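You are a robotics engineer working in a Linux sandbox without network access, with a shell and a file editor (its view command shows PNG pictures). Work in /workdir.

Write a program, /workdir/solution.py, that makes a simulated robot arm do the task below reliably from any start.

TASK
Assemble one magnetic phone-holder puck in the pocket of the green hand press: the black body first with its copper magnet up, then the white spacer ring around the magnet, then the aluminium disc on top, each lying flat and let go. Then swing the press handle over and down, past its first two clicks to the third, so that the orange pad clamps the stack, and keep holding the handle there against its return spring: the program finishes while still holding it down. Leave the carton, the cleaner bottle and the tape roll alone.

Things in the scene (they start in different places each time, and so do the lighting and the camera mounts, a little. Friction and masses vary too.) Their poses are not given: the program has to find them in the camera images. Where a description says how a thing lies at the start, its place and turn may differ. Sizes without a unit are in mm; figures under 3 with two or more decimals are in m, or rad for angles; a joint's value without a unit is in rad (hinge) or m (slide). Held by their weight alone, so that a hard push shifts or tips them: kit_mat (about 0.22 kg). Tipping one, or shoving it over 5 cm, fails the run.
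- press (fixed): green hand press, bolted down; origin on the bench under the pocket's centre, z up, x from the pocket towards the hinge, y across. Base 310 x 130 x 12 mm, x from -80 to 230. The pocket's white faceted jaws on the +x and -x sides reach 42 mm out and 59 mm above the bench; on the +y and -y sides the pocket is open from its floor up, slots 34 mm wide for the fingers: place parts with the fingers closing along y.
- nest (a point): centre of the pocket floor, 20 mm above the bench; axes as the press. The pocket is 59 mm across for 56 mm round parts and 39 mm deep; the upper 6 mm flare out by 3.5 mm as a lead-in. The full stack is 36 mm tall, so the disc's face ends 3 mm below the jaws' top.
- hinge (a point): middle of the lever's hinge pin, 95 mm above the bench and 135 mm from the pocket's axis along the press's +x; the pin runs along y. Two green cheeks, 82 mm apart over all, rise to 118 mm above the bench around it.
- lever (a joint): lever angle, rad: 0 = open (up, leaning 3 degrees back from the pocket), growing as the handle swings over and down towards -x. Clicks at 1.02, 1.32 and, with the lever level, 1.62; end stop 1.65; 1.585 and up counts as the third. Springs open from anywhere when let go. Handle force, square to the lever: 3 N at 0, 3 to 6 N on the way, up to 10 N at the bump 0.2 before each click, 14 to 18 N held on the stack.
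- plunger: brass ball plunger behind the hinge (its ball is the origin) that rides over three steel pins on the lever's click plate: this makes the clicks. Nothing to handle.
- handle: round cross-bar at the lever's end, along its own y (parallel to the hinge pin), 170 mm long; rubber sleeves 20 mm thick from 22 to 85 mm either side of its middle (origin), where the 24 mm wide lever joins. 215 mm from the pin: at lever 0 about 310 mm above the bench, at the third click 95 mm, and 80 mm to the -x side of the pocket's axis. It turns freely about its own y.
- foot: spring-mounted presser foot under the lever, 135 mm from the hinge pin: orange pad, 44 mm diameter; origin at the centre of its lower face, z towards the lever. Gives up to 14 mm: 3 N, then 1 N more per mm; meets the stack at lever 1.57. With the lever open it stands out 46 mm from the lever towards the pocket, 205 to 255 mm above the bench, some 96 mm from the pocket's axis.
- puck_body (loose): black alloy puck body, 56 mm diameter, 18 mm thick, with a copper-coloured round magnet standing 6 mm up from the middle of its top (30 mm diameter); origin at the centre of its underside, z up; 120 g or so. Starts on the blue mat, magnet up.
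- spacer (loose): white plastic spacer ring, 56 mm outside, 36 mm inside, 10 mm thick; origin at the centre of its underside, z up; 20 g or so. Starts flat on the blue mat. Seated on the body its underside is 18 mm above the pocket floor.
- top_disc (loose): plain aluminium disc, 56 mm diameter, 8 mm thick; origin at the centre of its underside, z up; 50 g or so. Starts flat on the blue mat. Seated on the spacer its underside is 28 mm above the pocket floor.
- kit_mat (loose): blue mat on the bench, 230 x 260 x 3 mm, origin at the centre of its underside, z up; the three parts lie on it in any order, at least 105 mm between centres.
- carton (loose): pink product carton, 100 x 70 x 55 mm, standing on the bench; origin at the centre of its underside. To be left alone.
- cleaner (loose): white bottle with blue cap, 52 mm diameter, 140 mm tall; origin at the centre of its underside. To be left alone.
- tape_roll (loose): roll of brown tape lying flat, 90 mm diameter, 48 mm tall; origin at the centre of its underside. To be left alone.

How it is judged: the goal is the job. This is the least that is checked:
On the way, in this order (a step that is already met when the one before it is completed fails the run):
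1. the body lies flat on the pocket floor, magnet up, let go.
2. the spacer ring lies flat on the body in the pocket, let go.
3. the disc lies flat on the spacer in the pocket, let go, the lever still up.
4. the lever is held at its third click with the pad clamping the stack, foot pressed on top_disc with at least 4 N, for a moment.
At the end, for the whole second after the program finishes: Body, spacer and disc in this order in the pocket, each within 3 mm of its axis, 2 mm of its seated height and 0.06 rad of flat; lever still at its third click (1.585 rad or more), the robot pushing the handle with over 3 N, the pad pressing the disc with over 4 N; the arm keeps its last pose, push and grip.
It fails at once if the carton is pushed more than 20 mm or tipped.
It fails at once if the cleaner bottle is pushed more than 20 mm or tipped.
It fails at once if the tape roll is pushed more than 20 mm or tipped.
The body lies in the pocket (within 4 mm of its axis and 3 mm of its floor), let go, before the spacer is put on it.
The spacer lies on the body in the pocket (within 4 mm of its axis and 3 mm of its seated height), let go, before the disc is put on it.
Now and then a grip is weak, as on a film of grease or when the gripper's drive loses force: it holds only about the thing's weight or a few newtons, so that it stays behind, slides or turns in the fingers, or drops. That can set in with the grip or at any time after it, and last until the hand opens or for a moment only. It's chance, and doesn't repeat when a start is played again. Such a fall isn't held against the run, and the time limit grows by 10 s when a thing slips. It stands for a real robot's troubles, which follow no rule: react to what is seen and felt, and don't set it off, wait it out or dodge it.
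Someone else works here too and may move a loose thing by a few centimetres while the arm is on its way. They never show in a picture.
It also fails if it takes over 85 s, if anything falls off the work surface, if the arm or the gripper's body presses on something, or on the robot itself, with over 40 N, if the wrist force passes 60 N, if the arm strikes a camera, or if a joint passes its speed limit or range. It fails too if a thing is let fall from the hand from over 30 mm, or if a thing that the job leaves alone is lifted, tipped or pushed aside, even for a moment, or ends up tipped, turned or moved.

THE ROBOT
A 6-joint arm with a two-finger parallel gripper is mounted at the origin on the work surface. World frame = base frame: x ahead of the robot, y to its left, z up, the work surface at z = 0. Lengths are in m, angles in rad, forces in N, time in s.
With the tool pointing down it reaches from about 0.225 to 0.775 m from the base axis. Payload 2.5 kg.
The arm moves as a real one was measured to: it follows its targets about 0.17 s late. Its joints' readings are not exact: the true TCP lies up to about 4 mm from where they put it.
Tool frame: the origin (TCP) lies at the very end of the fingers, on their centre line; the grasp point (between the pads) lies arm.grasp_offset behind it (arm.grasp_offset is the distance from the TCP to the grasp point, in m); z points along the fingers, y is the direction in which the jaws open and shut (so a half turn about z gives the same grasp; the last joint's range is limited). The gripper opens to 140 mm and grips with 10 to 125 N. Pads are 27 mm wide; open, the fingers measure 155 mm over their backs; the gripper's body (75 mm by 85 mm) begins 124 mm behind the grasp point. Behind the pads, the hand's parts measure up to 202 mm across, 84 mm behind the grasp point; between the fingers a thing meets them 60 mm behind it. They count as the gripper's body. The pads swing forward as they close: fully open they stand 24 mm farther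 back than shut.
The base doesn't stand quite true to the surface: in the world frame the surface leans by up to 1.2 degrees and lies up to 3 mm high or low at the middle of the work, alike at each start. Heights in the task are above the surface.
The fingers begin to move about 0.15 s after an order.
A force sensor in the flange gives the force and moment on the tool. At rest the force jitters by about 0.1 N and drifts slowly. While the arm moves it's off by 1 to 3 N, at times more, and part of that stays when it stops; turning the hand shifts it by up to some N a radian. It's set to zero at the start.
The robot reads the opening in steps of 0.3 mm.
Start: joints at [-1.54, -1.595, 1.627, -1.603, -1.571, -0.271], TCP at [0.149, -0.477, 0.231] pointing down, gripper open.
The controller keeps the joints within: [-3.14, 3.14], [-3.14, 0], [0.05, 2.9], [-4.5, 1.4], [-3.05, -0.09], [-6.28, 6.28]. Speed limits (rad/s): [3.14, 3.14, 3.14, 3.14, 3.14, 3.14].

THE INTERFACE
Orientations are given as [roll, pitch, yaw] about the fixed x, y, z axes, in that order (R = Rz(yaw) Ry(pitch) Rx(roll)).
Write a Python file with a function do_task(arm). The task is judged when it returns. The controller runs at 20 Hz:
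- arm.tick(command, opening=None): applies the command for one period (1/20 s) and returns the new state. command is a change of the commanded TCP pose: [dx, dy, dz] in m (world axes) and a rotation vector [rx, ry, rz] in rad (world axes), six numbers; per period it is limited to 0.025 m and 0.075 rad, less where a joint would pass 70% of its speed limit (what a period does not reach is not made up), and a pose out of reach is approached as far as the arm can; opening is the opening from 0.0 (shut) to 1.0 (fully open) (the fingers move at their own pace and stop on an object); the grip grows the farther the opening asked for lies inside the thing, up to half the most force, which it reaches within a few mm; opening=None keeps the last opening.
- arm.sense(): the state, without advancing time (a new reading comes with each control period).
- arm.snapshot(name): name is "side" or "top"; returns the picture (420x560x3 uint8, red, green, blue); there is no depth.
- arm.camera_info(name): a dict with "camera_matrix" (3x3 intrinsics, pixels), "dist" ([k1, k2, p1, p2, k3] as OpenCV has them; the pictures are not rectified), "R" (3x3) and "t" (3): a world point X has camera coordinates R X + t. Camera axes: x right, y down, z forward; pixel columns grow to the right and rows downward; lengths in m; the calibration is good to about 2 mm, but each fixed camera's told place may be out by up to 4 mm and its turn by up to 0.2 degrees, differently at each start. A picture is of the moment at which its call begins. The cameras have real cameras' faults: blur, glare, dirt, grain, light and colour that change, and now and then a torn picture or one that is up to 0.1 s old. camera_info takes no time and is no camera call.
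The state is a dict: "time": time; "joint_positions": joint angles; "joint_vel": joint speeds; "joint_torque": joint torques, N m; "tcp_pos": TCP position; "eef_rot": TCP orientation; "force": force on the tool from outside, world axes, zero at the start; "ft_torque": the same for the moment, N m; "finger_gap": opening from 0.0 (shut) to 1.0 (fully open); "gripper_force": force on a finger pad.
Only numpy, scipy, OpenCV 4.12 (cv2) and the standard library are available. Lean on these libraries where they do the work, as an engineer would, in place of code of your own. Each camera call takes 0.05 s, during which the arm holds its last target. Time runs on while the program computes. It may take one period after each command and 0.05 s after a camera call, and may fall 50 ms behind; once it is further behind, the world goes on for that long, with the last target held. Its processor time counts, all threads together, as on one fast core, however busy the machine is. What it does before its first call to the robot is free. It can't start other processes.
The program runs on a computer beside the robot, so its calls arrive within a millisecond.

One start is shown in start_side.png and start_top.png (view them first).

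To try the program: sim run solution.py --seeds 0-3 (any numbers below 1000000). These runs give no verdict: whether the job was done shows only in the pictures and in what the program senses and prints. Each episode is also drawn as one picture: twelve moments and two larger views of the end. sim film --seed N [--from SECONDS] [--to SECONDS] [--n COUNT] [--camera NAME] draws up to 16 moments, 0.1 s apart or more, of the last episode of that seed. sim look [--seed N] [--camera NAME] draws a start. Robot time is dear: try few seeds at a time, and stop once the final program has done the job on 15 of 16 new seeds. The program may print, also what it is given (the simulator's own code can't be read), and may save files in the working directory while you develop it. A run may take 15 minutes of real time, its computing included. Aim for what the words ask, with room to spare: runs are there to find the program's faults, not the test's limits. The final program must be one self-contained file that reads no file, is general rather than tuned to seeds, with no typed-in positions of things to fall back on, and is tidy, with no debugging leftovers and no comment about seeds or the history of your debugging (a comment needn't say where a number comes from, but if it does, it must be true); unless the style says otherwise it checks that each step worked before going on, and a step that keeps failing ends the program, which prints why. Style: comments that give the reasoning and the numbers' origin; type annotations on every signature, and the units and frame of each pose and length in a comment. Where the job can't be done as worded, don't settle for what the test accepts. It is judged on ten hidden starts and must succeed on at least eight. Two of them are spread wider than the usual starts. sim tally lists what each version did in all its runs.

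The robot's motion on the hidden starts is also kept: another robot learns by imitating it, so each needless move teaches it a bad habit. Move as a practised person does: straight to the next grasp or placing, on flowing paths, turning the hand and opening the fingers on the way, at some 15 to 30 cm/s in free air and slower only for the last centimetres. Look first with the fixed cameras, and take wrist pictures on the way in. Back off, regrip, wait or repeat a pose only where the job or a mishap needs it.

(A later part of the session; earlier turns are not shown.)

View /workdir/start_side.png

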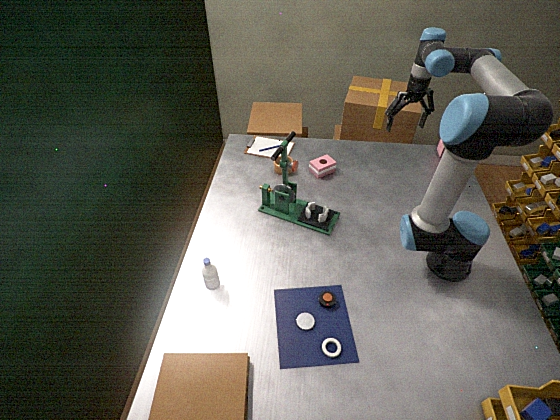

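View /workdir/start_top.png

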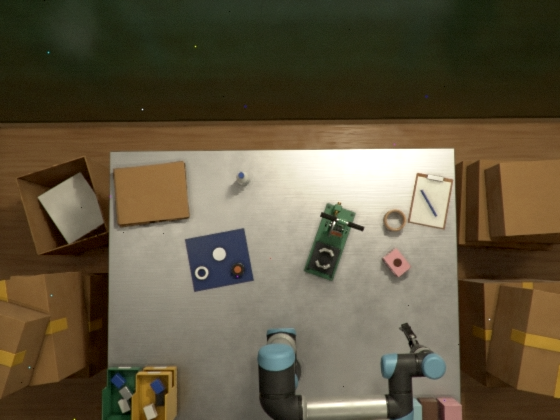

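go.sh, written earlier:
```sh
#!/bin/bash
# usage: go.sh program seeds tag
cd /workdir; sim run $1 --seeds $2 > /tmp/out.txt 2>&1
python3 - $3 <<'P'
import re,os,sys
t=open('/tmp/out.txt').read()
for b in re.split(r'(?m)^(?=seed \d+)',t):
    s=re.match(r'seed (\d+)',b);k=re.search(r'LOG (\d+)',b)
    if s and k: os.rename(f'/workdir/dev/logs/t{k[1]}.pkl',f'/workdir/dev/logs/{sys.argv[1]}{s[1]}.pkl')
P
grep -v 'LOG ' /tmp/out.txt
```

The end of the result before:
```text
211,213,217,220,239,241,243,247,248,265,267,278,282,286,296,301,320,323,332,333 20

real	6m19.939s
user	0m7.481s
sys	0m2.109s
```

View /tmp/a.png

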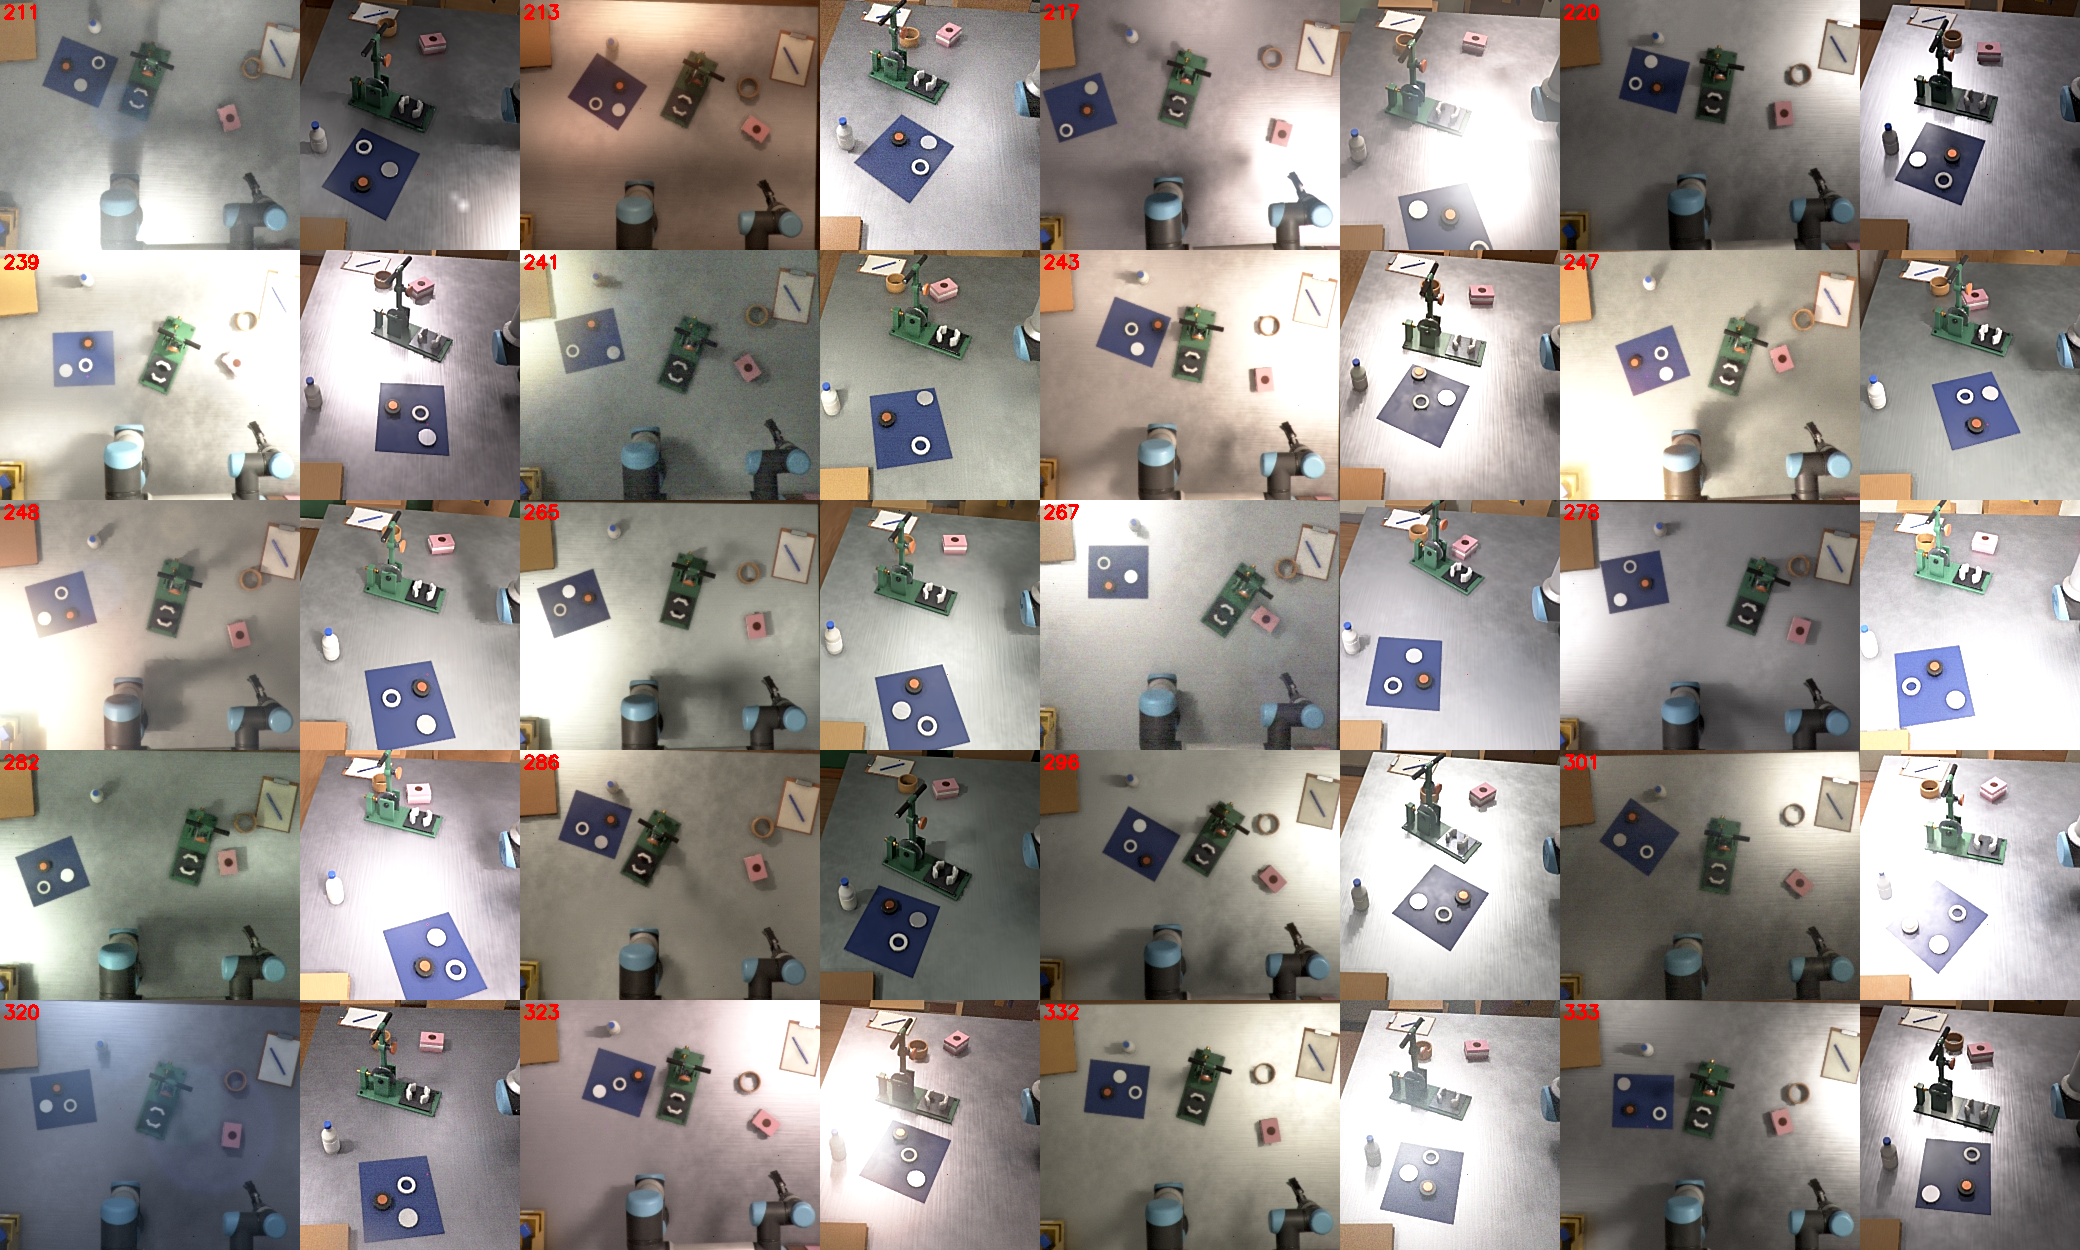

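```bash
cd /workdir && cat solution.py | sed -n 1,560p
```

```bash
cd /workdir && cat solution.py | sed -n 560,1200p
```

```bash
cd /workdir && cat dev/off.py dev/grab.py dev/go.sh dev/run.py dev/ed.py; ls dev dev/data dev/logs; sim tally
```

```text
"""Stack a phone-holder puck in the hand press, then hold the handle at its third click.

The pocket leaves 1.5 mm around a part and 3.5 mm beside a finger, while the top camera may be
12 mm out and the arm 4 mm. So nothing relies on either alone: the top camera sees the parts, the
pocket and the blue cap on the arm's wrist, and its error drops out of their differences. Heights
are felt, and the wrist sensor steers out what is left at the pocket's lead-in.

Units are m, rad, s and N, except for the model shapes, which are typed in mm. Frames:
  world  the robot's base frame, as its joint readings have it.
  seen   the world as the top camera has it, z above the bench; world x, y = seen + Scene.offset.
  press  origin on the bench under the pocket's centre, x towards the hinge, z up.
"""
from __future__ import annotations

from dataclasses import dataclass, field
from enum import Enum
from functools import partial
from operator import itemgetter
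from typing import Any, Callable, Optional, Sequence

import cv2
import numpy as np
from scipy.interpolate import BSpline
from scipy.spatial.transform import Rotation

cv2.setNumThreads(1)  # The pictures are small, and every thread's time counts.

Array = np.ndarray
Solids = list[tuple[int, Array]]  # Convex shapes in painting order: (colour label, corners in m).

UP = np.array([0.0, 0.0, 1.0])
PERIOD = 0.05  # s, of the controller

# From the task's description (m above the bench, or press frame).
MAT_TOP, BASE_TOP, POCKET_FLOOR, JAW_TOP = 0.003, 0.012, 0.020, 0.059
HINGE = np.array([0.135, 0.0, 0.095])
LEVER_LENGTH = 0.215  # from the hinge pin to the handle
LEVER_LEAN = np.radians(3.0)  # rad backwards, when open
THIRD_CLICK, END_STOP = 1.62, 1.65  # rad
SLEEVE_MIDDLE = 0.0535  # along the handle, half way between 22 and 85 mm
FULL_GAP = 0.140  # between the pads
# The field that is searched: the bench ahead of the robot, as far as it reaches (seen frame).
FIELD_MIDDLE, FIELD_HALF = np.array([0.52, 0.0, 0.0]), (0.36, 0.60)

# Finger gaps, m. Open leaves 15 mm or more on each side; shut lies far enough inside for 60 N.
PART_OPEN, PART_SHUT = 0.086, 0.048
HANDLE_OPEN, HANDLE_SHUT = 0.060, 0.008

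# Measured on this robot.
CAP_HEIGHT = 0.377  # m from the TCP up to the middle of the wrist's blue cap, tool down
SENSOR_HEIGHT = 0.30  # m from the TCP up to the force sensor: side force to moment
TIP_RETREAT = 0.0075  # m that the fingertips stand behind the TCP at PART_OPEN
BENCH_LEAN = (-0.0101, 0.0066)  # dz/dx, dz/dy in the world frame; a first guess for Bench

# Speeds, m/s. The arm runs on for 0.17 s after a stop, so the speed sets the force of a contact:
# about 1.5 N per mm/s on the fingertips, and nearly 3 N per mm/s with the body on the pocket floor.
CRUISE, BORE_SPEED, FEEL_SPEED, SEAT_SPEED = 0.28, 0.05, 0.016, 0.008
TOUCH = 3.5  # N that count as contact; in slow motion the reading wanders by about 1 N
FIRM = 35.0  # N on a pad; a sound grip reads about 60
TRIES = 4  # for each step


class Failure(Exception):
    """A step cannot be done; the message says why."""


class Bump(Exception):
    """The hand met something on a path that should have been free, and has stopped."""


# ------------------------------------------------------------------------------------ geometry

def turn(yaw: float) -> Array:
    """Matrix of a turn by yaw (rad) about z."""
    c, s = np.cos(yaw), np.sin(yaw)
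    return np.array([[c, -s, 0.0], [s, c, 0.0], [0.0, 0.0, 1.0]])


def level(point: Array, z: float) -> Array:
    """The point moved to height z (m, in the point's frame)."""
    return np.array([point[0], point[1], z])


def across(vector: Array) -> float:
    """Horizontal length of a vector, in its own unit."""
    return float(np.hypot(vector[0], vector[1]))


def shorten(vector: Array, length: float) -> Array:
    """The vector shortened by a length in its own unit, but not past zero: a dead band."""
    return vector * max(0.0, 1 - length / (float(np.linalg.norm(vector)) + 1e-9))


def lattice(centre: Array, half: Sequence[float], pitch: float) -> Array:
    """Level grid of points (rows, columns, 3), half[0] by half[1] either way of centre (all m)."""
    x, y = np.meshgrid(*(np.arange(-round(h / pitch), round(h / pitch) + 1) * pitch for h in half))
    return np.dstack([x, y, np.zeros_like(x)]) + centre


def radii(half: float, pitch: float) -> Array:
    """Distance (m) of each cell of a square pattern from its middle; half width and pitch in m."""
    return np.linalg.norm(lattice(np.zeros(3), (half, half), pitch), axis=2)


def pointing_down(yaw: float) -> Rotation:
    """Tool attitude (world) with the fingers down, closing square to the heading yaw (rad)."""
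    return Rotation.from_euler("xyz", [np.pi, 0.0, yaw])


def spoke(angle: float) -> Array:
    """Unit vector from the hinge to the handle (press frame) at a lever angle (rad)."""
    return np.array([-np.sin(angle - LEVER_LEAN), 0.0, np.cos(angle - LEVER_LEAN)])


# -------------------------------------------------------------------------------------- models

def box(x0: float, x1: float, y0: float, y1: float, z0: float, z1: float) -> Array:
    """Corners (m) of a box whose limits are given in mm."""
    return np.array([[x, y, z] for x in (x0, x1) for y in (y0, y1) for z in (z0, z1)]) / 1000


def drum(radius: float, z0: float, z1: float) -> Array:
    """Rim points (m) of an upright cylinder whose sizes are given in mm."""
    angles = np.linspace(0, 2 * np.pi, 24, endpoint=False)
    return np.array([[radius * np.cos(a), radius * np.sin(a), z] for z in (z0, z1) for a in angles]) / 1000


# Press frame. Sizes that the task does not give (facets, dark plate, cheeks) are read off pictures.
FACETS = [(turn(middle + angle), y0, y1) for middle in (0.0, np.pi)
          for angle, y0, y1 in ((-0.7, -9, 14), (0.0, -14, 14), (0.7, -14, 9))]
JAWS: Solids = ([(1, box(29.5, 41.5, y0, y1, 20, 56) @ facet.T) for facet, y0, y1 in FACETS]
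                + [(2, box(33, 41.5, y0, y1, 59, 59) @ facet.T) for facet, y0, y1 in FACETS])
PRESS: Solids = [(1, box(-80, 230, -65, 65, 0, 12)), (2, box(-60, 60, -57, 57, 12, 20)),  # base, plate
                 (1, box(105, 165, -41, 41, 12, 118)), (3, box(96, 104, -22, 22, 205, 255)),  # cheeks, pad
                 (4, box(136, 156, 22, 85, 305, 315)), (4, box(136, 156, -85, -22, 305, 315))]  # sleeves
# Origin at the wrist cap's middle. Eight wedges behind it take up whatever surrounds it.
WEDGE = np.array([[0.0, 0.0, 0.0], [0.1, 0.0, 0.0], [0.0707, 0.0707, 0.0]])
CAP: Solids = [(2 + k, WEDGE @ turn(k * np.pi / 4).T) for k in range(8)] + [(1, drum(37.5, -10, 5))]


@dataclass(eq=False)
class Part:
    """One of the puck's three parts. Lengths in m."""
    name: str
    seat: float  # its underside above the bench, when it is in the stack
    face: float  # its highest face above its underside
    inner: float  # radius of its magnet or hole; 0 for none
    leeway: float  # how far it can sag in the fingers and yet not be taken for one that is caught
    solids: Solids  # origin at the centre of its underside
    place: Array = field(default_factory=partial(np.full, 3, np.inf))  # of that origin, seen frame, once found
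    home: Array = field(init=False)  # its last place on the mat, seen frame
    plain_score: float = 1.0  # what it scores in this light, in plain view of the camera that follows it


def make_parts() -> list[Part]:
    """The parts in the order of assembly."""
    return [
        Part("body", 0.020, 0.024, 0.015, 0.015,
             [(1, drum(28, 0, 18)), (2, drum(28, 18, 18)), (3, drum(15, 18, 24)), (4, drum(15, 24, 24))]),
        Part("spacer", 0.038, 0.010, 0.018, 0.004,
             [(1, drum(28, 0, 10)), (2, drum(28, 10, 10)), (3, drum(18, 10, 10))]),
        Part("disc", 0.048, 0.008, 0.0, 0.004, [(1, drum(28, 0, 8)), (2, drum(28, 8, 8))]),
    ]


# -------------------------------------------------------------------------------------- vision

class Camera:
    """A fixed camera. Points given to it are in the seen frame (m)."""

    def __init__(self, arm: Any, name: str) -> None:
        info = arm.camera_info(name)
        self.arm, self.name = arm, name
        self.matrix, self.dist = np.array(info["camera_matrix"]), np.array(info["dist"])
        self.rotation, self.translation = np.array(info["R"]), np.array(info["t"])
        self.shift = np.zeros(3)  # m, from the seen frame to this camera's idea of the world

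    def shoot(self, count: int = 1) -> Array:
        """The median of an odd count of pictures; three are enough to outvote a torn one."""
        frames = [self.arm.snapshot(self.name) for _ in range(count)]
        return (np.sort(frames, axis=0)[count // 2] if count > 1 else frames[0]).astype(np.float32)

    def project(self, points: Array) -> Array:
        """Pixels of points. OpenCV's lens model; cv2.projectPoints is too slow for whole grids."""
        q = (points + self.shift) @ self.rotation.T + self.translation
        x, y = q[..., 0] / q[..., 2], q[..., 1] / q[..., 2]
        k1, k2, p1, p2, k3 = self.dist
        r2 = x * x + y * y
        gain = 1 + r2 * (k1 + r2 * (k2 + r2 * k3))
        u = x * gain + 2 * p1 * x * y + p2 * (r2 + 2 * x * x)
        v = y * gain + p1 * (r2 + 2 * y * y) + 2 * p2 * x * y
        return np.stack([u, v], -1) * np.diag(self.matrix)[:2] + self.matrix[:2, 2]

    def sample(self, picture: Array, points: Array) -> Array:
        """The picture's colours at a grid of points: the view from straight above at their height."""
        return cv2.remap(picture, self.project(points).astype(np.float32), None, cv2.INTER_LINEAR,
                         borderMode=cv2.BORDER_REPLICATE)

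    def coverage(self, solids: Solids, place: Array, yaw: float, corner: Array, size: Array) -> Array:
        """Each label's share of each pixel in a patch (corner, size: pixels), for a pose (m, rad)."""
        fine = 5  # Drawn this much finer, then blurred by about as much as the lens does.
        labels = np.zeros(size[::-1] * fine, np.uint8)
        pixels = self.project(np.vstack([shape for _, shape in solids]) @ turn(yaw).T + place)
        pixels = np.round(((pixels - corner + 0.5) * fine - 0.5) * 16).astype(np.int32)
        ends = np.cumsum([len(shape) for _, shape in solids])
        for (label, _), outline in zip(solids, np.split(pixels, ends[:-1])):
            cv2.fillConvexPoly(labels, cv2.convexHull(outline), label, cv2.LINE_8, 4)
        layers = [cv2.resize(cv2.compare(labels, label, cv2.CMP_EQ), tuple(size), interpolation=cv2.INTER_AREA)
                  for label in range(max(label for label, _ in solids) + 1)]
        return cv2.GaussianBlur(np.dstack(layers).astype(np.float32) / 255, (0, 0), 0.7)

    def fit(self, picture: Array, solids: Solids, window: Array, place: Array, yaw: float = 0.0,
            free_yaw: bool = False) -> tuple[Array, float]:
        """Slide a model from a rough place (m) and yaw (rad) until its drawing matches the picture.

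        A pixel is 3 to 4 mm, so a fraction of one is needed. Only pixels within the window (a shape
        that moves with the model) count. The colours are solved for, so the light may be any.
        """
        place = place.copy()
        for _ in range(12):
            outline = self.project(window @ turn(yaw).T + place)
            corner = np.floor(outline.min(0)).astype(int) - 2
            size = np.ceil(outline.max(0)).astype(int) + 3 - corner
            if (corner < 0).any() or (corner + size > picture.shape[1::-1]).any():
                break
            hull = cv2.convexHull(np.round(outline - corner).astype(np.int32))
            inside = cv2.fillConvexPoly(np.zeros(size[::-1], np.uint8), hull, 1) > 0
            seen = picture[corner[1]:corner[1] + size[1], corner[0]:corner[0] + size[0]][inside]
            layers = self.coverage(solids, place, yaw, corner, size)
            shares, weight = layers[inside], np.ones(len(seen))
            for _ in range(2):  # Cauchy weights play down glints, dirt and shadows.
                weighted = shares.T * weight
                colours = np.linalg.solve(weighted @ shares + 0.01 * np.eye(len(weighted)),
                                          weighted @ seen + 0.01 * seen.mean(0))
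                residual = seen - shares @ colours
                error = np.linalg.norm(residual, axis=1)
                weight = 1 / (1 + (error / (3 * np.median(error) + 0.15 * seen.std() + 1e-6)) ** 2)
            # One Gauss-Newton step, counted in mm and hundredths of a radian.
            drawn = layers @ colours
            down, right = np.gradient(drawn, axis=(0, 1))
            flow = self.project(place + 0.001 * np.eye(3)[:2]) - self.project(place)
            slopes = [-(right[inside] * du + down[inside] * dv) for du, dv in flow]
            if free_yaw:
                turned = self.coverage(solids, place, yaw + 0.01, corner, size)
                slopes.append(turned[inside] @ colours - drawn[inside])
            root = np.sqrt(weight)[:, None]
            jacobian = np.stack([(slope * root).ravel() for slope in slopes], 1)
            change = np.clip(np.linalg.lstsq(jacobian, (residual * root).ravel(), rcond=None)[0], -5, 5)
            place[:2] += 0.001 * change[:2]
            yaw += 0.01 * float(change[2:].sum())
            if np.abs(change).max() < 0.1:
                break
        return place, yaw


Pictures = dict[Camera, Array]
PITCH = 0.003  # m between the cells of a searched view: a little under a pixel
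PATTERN = 0.036  # m, half the width of a part's pattern: its 28 mm and some surroundings


def correlate(view: Array, pattern: Array) -> Array:
    """Normalised correlation (-1 to 1) of a square pattern centred on each cell of a view."""
    rim = len(pattern) // 2
    padded = cv2.copyMakeBorder(view, rim, rim, rim, rim, cv2.BORDER_REPLICATE)
    return cv2.matchTemplate(padded, cv2.GaussianBlur(pattern.astype(np.float32), (0, 0), 0.8),
                             cv2.TM_CCOEFF_NORMED)


def peak(score: Array, points: Array) -> tuple[float, Array]:
    """The best score and the grid point (m) that has it."""
    _, best, _, (column, row) = cv2.minMaxLoc(score)
    return best, points[row, column].copy()


def greenness(picture: Array) -> Array:
    """How green each pixel is for its brightness, which shadows hardly change."""
    red, green, blue = cv2.split(picture)
    return 100 * (green - (red + blue) / 2) / (red + green + blue + 30)


def warmth(picture: Array) -> Array:
    """How much redder than blue each pixel is for its brightness."""
    red, green, blue = cv2.split(picture)
    return (red - blue) / (red + green + blue + 30)


def rim_score(part: Part, view: Array) -> Array:
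    """Share of the part's rims along which the view has an edge, for a centre at each cell.

    Edge directions are doubled, so it is all one whether the part is lighter or darker than its
    ground: on the bare steel bench it may be either.
    """
    view = cv2.GaussianBlur(view, (0, 0), 0.6)
    gx, gy = cv2.Sobel(view, -1, 1, 0), cv2.Sobel(view, -1, 0, 1)
< truncated lines 295-315 >
... redder.
    radius = radii(0.024, PITCH)
    middle, collar = radius < 0.012, (radius > 0.018) & (radius < 0.026)
    contrast = cv2.filter2D(warmth(view), -1, middle / middle.sum() - collar / collar.sum())
    copper = correlate(np.maximum(red - blue, 0), radius < part.inner) * np.clip(contrast / 0.06, 0, 1)
    return np.maximum(copper, np.minimum(correlate(red, radius < part.inner), rims))


class Scene:
    """Where things are, in the seen frame (m, rad), and how that frame lies to the world."""

    def __init__(self, arm: Any) -> None:
        self.top, self.side = Camera(arm, "top"), Camera(arm, "side")
        self.watcher = self.side  # the camera that follows the parts
        self.parts = make_parts()
        pictures = self.shoot_both()
        self.pocket, self.yaw = self.find_press(pictures)  # the press frame's origin and heading
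        self.find_parts(pictures)
        self.fixtures = np.vstack([self.press_points(), self.clutter_points(pictures)])
        # Until the wrist is sighted, trust the side camera most: it is half as far away.
        self.offset = 0.7 * self.side.shift
        self.sightings: list[Array] = []
        self.sight_wrist(pictures[self.top], np.array(arm.sense()["tcp_pos"]))

    def shoot_both(self) -> Pictures:
        """Clean pictures from both cameras, for when the arm stands still."""
        return {camera: camera.shoot(3) for camera in (self.top, self.side)}

    def agree(self, scores: dict[Camera, Array], slack: float) -> Array:
        """Mean of both cameras' scores, where the side camera may be out by slack (m)."""
        reach = 2 * round(slack / PITCH) + 1
        return (scores[self.top] + cv2.dilate(scores[self.side], np.ones((reach, reach)))) / 2

    def find_press(self, pictures: Pictures) -> tuple[Array, float]:
        """The pocket's axis (m, at bench height) and the press's yaw (rad)."""
        pitch = 2 * PITCH
        points = lattice(FIELD_MIDDLE, FIELD_HALF, pitch)
        greens = [greenness(camera.sample(cv2.GaussianBlur(picture, (0, 0), 0.6), points + POCKET_FLOOR * UP))
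                  for camera, picture in pictures.items()]
        grey = self.top.sample(pictures[self.top], points + JAW_TOP * UP).mean(2)
        guesses = []
        for yaw in np.radians(np.arange(-180, 180, 9)):
            x, y, _ = cv2.split(lattice(np.zeros(3), (0.25, 0.25), pitch) @ turn(yaw))
            base = (abs(x - 0.075) < 0.155) & (abs(y) < 0.065) & ((abs(x) > 0.06) | (abs(y) > 0.057))
            x, y, _ = cv2.split(lattice(np.zeros(3), (0.054, 0.054), pitch) @ turn(yaw))
            jaws = (abs(np.hypot(x, y) - 0.036) < 0.006) & (abs(x) > 0.017)
            score = (sum(correlate(green, base) for green in greens) + correlate(grey, jaws)) / 3
            guesses.append((*peak(score, points), yaw))
        best, place, yaw = max(guesses, key=itemgetter(0))
        if best < 0.4:  # The press scores about 0.65 or more.
            raise Failure("the press is not to be seen")
        # The long base gives the yaw; the jaws themselves say best where the pocket is.
        picture = pictures[self.top]
        place, yaw = self.top.fit(greenness(picture)[..., None], PRESS, box(-100, 250, -85, 85, 0, 0),
                                  place, yaw, free_yaw=True)
        return self.top.fit(picture, JAWS, drum(50, 20, 59), place, yaw)[0], yaw

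    def find_mat(self, pictures: Pictures) -> Array:
        """The middle of the mat's top (m), to a few cm: the bluest patch of its size."""
        points = lattice(level(FIELD_MIDDLE, MAT_TOP), FIELD_HALF, 2 * PITCH)
        tints = [warmth(camera.sample(picture, points)) for camera, picture in pictures.items()]
        blueness = sum(np.clip(np.median(tint) - tint, 0, 0.15) for tint in tints)
        return peak(cv2.filter2D(blueness, -1, 1.0 * (radii(0.12, 2 * PITCH) < 0.12)), points)[1]

    def find_parts(self, pictures: Pictures) -> None:
        """Find the parts on the mat, and by them bring the side camera into line with the top one."""
        points = lattice(self.find_mat(pictures), (0.21, 0.21), PITCH)
        on_mat = radii(0.21, PITCH) < 0.175  # half its diagonal
        shifts = []
        for part in self.parts:
            scores = {camera: self.scores(part, camera, picture, points) for camera, picture in pictures.items()}
            best, rough = peak(self.agree(scores, 0.018) * on_mat, points)
            if best < 0.55:  # A part that only one camera can make out still scores more.
                raise Failure(f"the {part.name} is not to be seen")
            part.place = part.home = self.refine(part, self.top, pictures[self.top], rough)
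            near = np.linalg.norm(points - part.place, axis=2) < 0.025
            rough = peak(scores[self.side] * near, points)[1]
            shifts.append(self.refine(part, self.side, pictures[self.side], rough) - part.place)
        self.side.shift = np.median(shifts, axis=0)
        # The side camera sees the parts until the hand is upon them, so it is the one to watch for
        # moves, unless glare keeps it from seeing them clearly and where the top camera does.
        trusty = np.abs(shifts - self.side.shift).max() < 0.003
        for camera in (self.side, self.top) if trusty else (self.top,):
            self.watcher = camera
            for part in self.parts:
                part.plain_score = self.search_near(part, pictures[camera])[0]
            if min(part.plain_score for part in self.parts) > 0.75:
                break

    def refine(self, part: Part, camera: Camera, picture: Array, rough: Array) -> Array:
        """The part's exact place (m) from a rough one, which is kept if the fit wanders off."""
        place = camera.fit(picture, part.solids, drum(38, 0, 1000 * part.face), rough)[0]
        return place if across(place - rough) < 0.008 else rough

    def press_points(self) -> Array:
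        """Points (m) that cover the upper faces of the press."""
        faces = [shape for _, shape in JAWS]
        for _, shape in PRESS:
            low, high = shape.min(0), shape.max(0)
            faces.append(lattice(level((low + high) / 2, high[2]), (high - low)[:2] / 2, 0.005).reshape(-1, 3))
        return np.vstack(faces) @ turn(self.yaw).T + self.pocket

    def clutter_points(self, pictures: Pictures) -> Array:
        """Points (m) on top of what is to be left alone: the bottle, and all that is brown or pink."""
        points = lattice(level(FIELD_MIDDLE, 0.14), FIELD_HALF, PITCH)
        scores = {}
        for camera, picture in pictures.items():
            red, green, blue = cv2.split(camera.sample(picture, points))
            scores[camera] = correlate(blue - (red + green) / 2, radii(0.024, PITCH) < 0.014)
        best, cap = peak(self.agree(scores, 0.006), points)
        bottle = drum(26, 0, 0) + cap if best > 0.8 else np.zeros((0, 3))  # Its blue cap scores over 0.9.
        points = lattice(level(FIELD_MIDDLE, 0.055), FIELD_HALF, 2 * PITCH)
        tint = warmth(self.top.sample(pictures[self.top], points))
        warm = (tint > np.median(tint) + 0.08).astype(np.uint8)
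        # Opening with 42 mm keeps cartons and drops the magnet and the press's pad.
        return np.vstack([bottle, points[cv2.morphologyEx(warm, cv2.MORPH_OPEN, np.ones((7, 7))) > 0]])

    def sight_wrist(self, picture: Array, tcp: Array) -> None:
        """Update the offset from a top picture of the wrist cap; tcp (m, world) is of that moment.

        The cap lies on the tool's axis. It is fitted in blue minus red, because in brightness its
        shaded shoulder merges with the arm and shifts it by some mm.
        """
        told = tcp + CAP_HEIGHT * UP
        blueness = picture[..., 2:] - picture[..., :1]
        points = lattice(told - self.offset, (0.069, 0.069), PITCH)
        red, green, blue = cv2.split(self.top.sample(picture, points))
        score = correlate(green + blue - 2 * red, radii(0.048, PITCH) < 0.038)
        best, rough = peak(score * (radii(0.069, PITCH) < 0.02), points)
        seen = self.top.fit(blueness, CAP, drum(48, 0, 0), rough)[0]
        if best > 0.65 and across(seen - rough) < 0.007:  # It scores over 0.8 unless glare hides it.
            self.sightings.append(told - seen)
            self.offset = np.median(self.sightings[-3:], axis=0)

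    def scores(self, part: Part, camera: Camera, picture: Array, points: Array) -> Array:
        """How likely the part is at each grid point (m), on any ground; not where the others are."""
        score = part_score(part, camera.sample(picture, points + part.face * UP))
        for other in self.parts:
            if other is not part and across(other.place - self.pocket) > 0.01:
                score[np.linalg.norm((points - other.place)[..., :2], axis=2) < 0.03] = 0
        return score

    def search_near(self, part: Part, picture: Array) -> tuple[float, Array]:
        """The best score and its place (m) within 85 mm of the part's last place, in the watcher's picture."""
        points = lattice(part.place, (0.12, 0.12), PITCH)
        return peak(self.scores(part, self.watcher, picture, points) * (radii(0.12, PITCH) < 0.085), points)

    def follow(self, part: Part, picture: Array) -> Optional[float]:
        """Update the part's place from the watcher's picture: how far it moved (m), or None if hidden."""
        best, rough = self.search_near(part, picture)
        if best < max(0.88 * part.plain_score, 0.7):  # Half behind a finger, its place would be out.
            return None
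        place = self.refine(part, self.watcher, picture, rough)
        moved = across(place - part.place)
        if moved < (0.005 if place[2] == MAT_TOP else 0.015):  # The cameras were matched on the mat only.
            return 0.0
        part.place = place
        part.home = place if place[2] == MAT_TOP else part.home
        return moved

    def find_again(self, part: Part, pictures: Pictures, last: Array) -> bool:
        """Search for a part that got away between its old place and last (m), and 0.2 m around."""
        middle, half = (part.place + last) / 2, abs(part.place - last)[:2] / 2 + 0.2
        finds = []
        for height in (0.0, BASE_TOP, POCKET_FLOOR, 0.035, 0.05):  # the last two: on the stack or the jaws
            points = lattice(level(middle, height), half, PITCH)
            score = self.agree({camera: self.scores(part, camera, picture, points)
                                for camera, picture in pictures.items()}, 0.003)
            x, y, _ = cv2.split((points - self.pocket) @ turn(self.yaw))
            score *= (abs(y) > 0.05) | (x < 0.09)  # The hinge's round parts are not it.
            if height:  # Only the press can hold it up.
                score *= (np.hypot(x, y) < 0.06) if height > POCKET_FLOOR else (abs(y) < 0.08) & (x > -0.095)
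            finds.append(peak(score, points))
        best, rough = max(finds, key=itemgetter(0))
        if best < 0.62:  # In the open it scores over 0.9, among the jaws about 0.75.
            return False
        part.place = self.refine(part, self.top, pictures[self.top], rough)
        return True

    def in_pocket(self, part: Part, camera: Camera, picture: Array) -> bool:
        """Whether a picture shows the part uppermost in the pocket.

        Colours are scaled from the dark plate (0) to the white jaws (1), which takes out the light.
        """
        def colours(radius: float, angles: Sequence[float], height: float) -> Array:
            spots = [turn(self.yaw + angle) @ [radius, 0.0, height] for angle in angles]
            return camera.sample(picture, np.array([spots]) + self.pocket)[0]

        around = np.arange(8) * np.pi / 4
        dark = np.median(colours(0.052, around, POCKET_FLOOR), axis=0)
        span = np.median(colours(0.036, (-0.7, 0, 0.7, 2.44, 3.14, 3.84), JAW_TOP), axis=0) - dark
        if span.min() < 10:
            return False
        middle, ring = ((colours(radius, around, part.seat + part.face) - dark) / span for radius in (0.008, 0.022))
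        copper = np.median(middle[:, 0] - middle[:, 2]) > 0.25  # Copper gives 0.5 or so and up, the disc 0.1.
        white = np.sort(ring.mean(1))[2 if camera is self.side else 0] > 0.4  # From the side a jaw hides some.
        return bool({"body": copper and not white, "spacer": copper and white, "disc": white and not copper}[part.name])

    def at_pocket(self, part: Part) -> bool:
        """Whether the part lies in or on the jaws, where the fingers fit only through the slots."""
        return across(part.place - self.pocket) < 0.04

    def plan_grasp(self, part: Part) -> tuple[Array, float, float]:
        """Where (m) and at what yaw (rad) to grip the part, and the highest ground (m) the tips may meet.

        The press's own yaw needs no turning later, so it is left only to keep 6 mm from something.
        """
        if self.at_pocket(part):
            along = turn(self.yaw)[:, 0]
            return part.place - along * ((part.place - self.pocket) @ along), self.yaw, JAW_TOP
        others = [drum(28, 0, 0) + other.place + other.face * UP for other in self.parts
                  if other is not part and across(other.place - self.pocket) > 0.01]
        points = np.vstack([self.fixtures, *others]) - part.place
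        points = points[(points[:, 2] > 0.004) & (np.hypot(points[:, 0], points[:, 1]) < 0.13)]
        tall = points[:, 2] > 0.07  # reaches the finger links, which stand out farther than the tips
        plans = []
        for change in np.radians(np.arange(-90, 90, 5)):
            x, y, _ = np.abs(points @ turn(self.yaw + change)).T
            room = np.where(tall, np.maximum(x - 0.05, y - 0.10), np.maximum(x - 0.0135, abs(y - 0.042) - 0.014))
            ground = points[room < 0.003, 2].max(initial=0.0)
            plans.append((room.min(initial=0.006) - 0.1 * ground - 0.002 * abs(change), change, ground))
        _, change, ground = max(plans)
        if ground > JAW_TOP:
            raise Failure(f"there is no room for the hand around the {part.name}")
        return part.place, self.yaw + change, part.place[2] + ground


class Bench:
    """The bench as a plane in the world frame, learnt from each touch by a Kalman update."""

    def __init__(self) -> None:
        self.plane = np.array([0.0, *BENCH_LEAN])  # height (m) at the field's middle, and slopes
        self.spread = np.diag([0.003, 0.002, 0.002]) ** 2

    @staticmethod
    def terms(point: Array) -> Array:
        """What the plane's three numbers are multiplied by at a point (m, world)."""
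        return np.r_[1.0, (point - FIELD_MIDDLE)[:2]]

    def height(self, point: Array) -> float:
        """World z (m) of the bench under a point (m, world)."""
        return float(self.terms(point) @ self.plane)

    def doubt(self, point: Array) -> float:
        """Two standard deviations (m) of that height."""
        return 2 * float(np.sqrt(self.terms(point) @ self.spread @ self.terms(point)))
```

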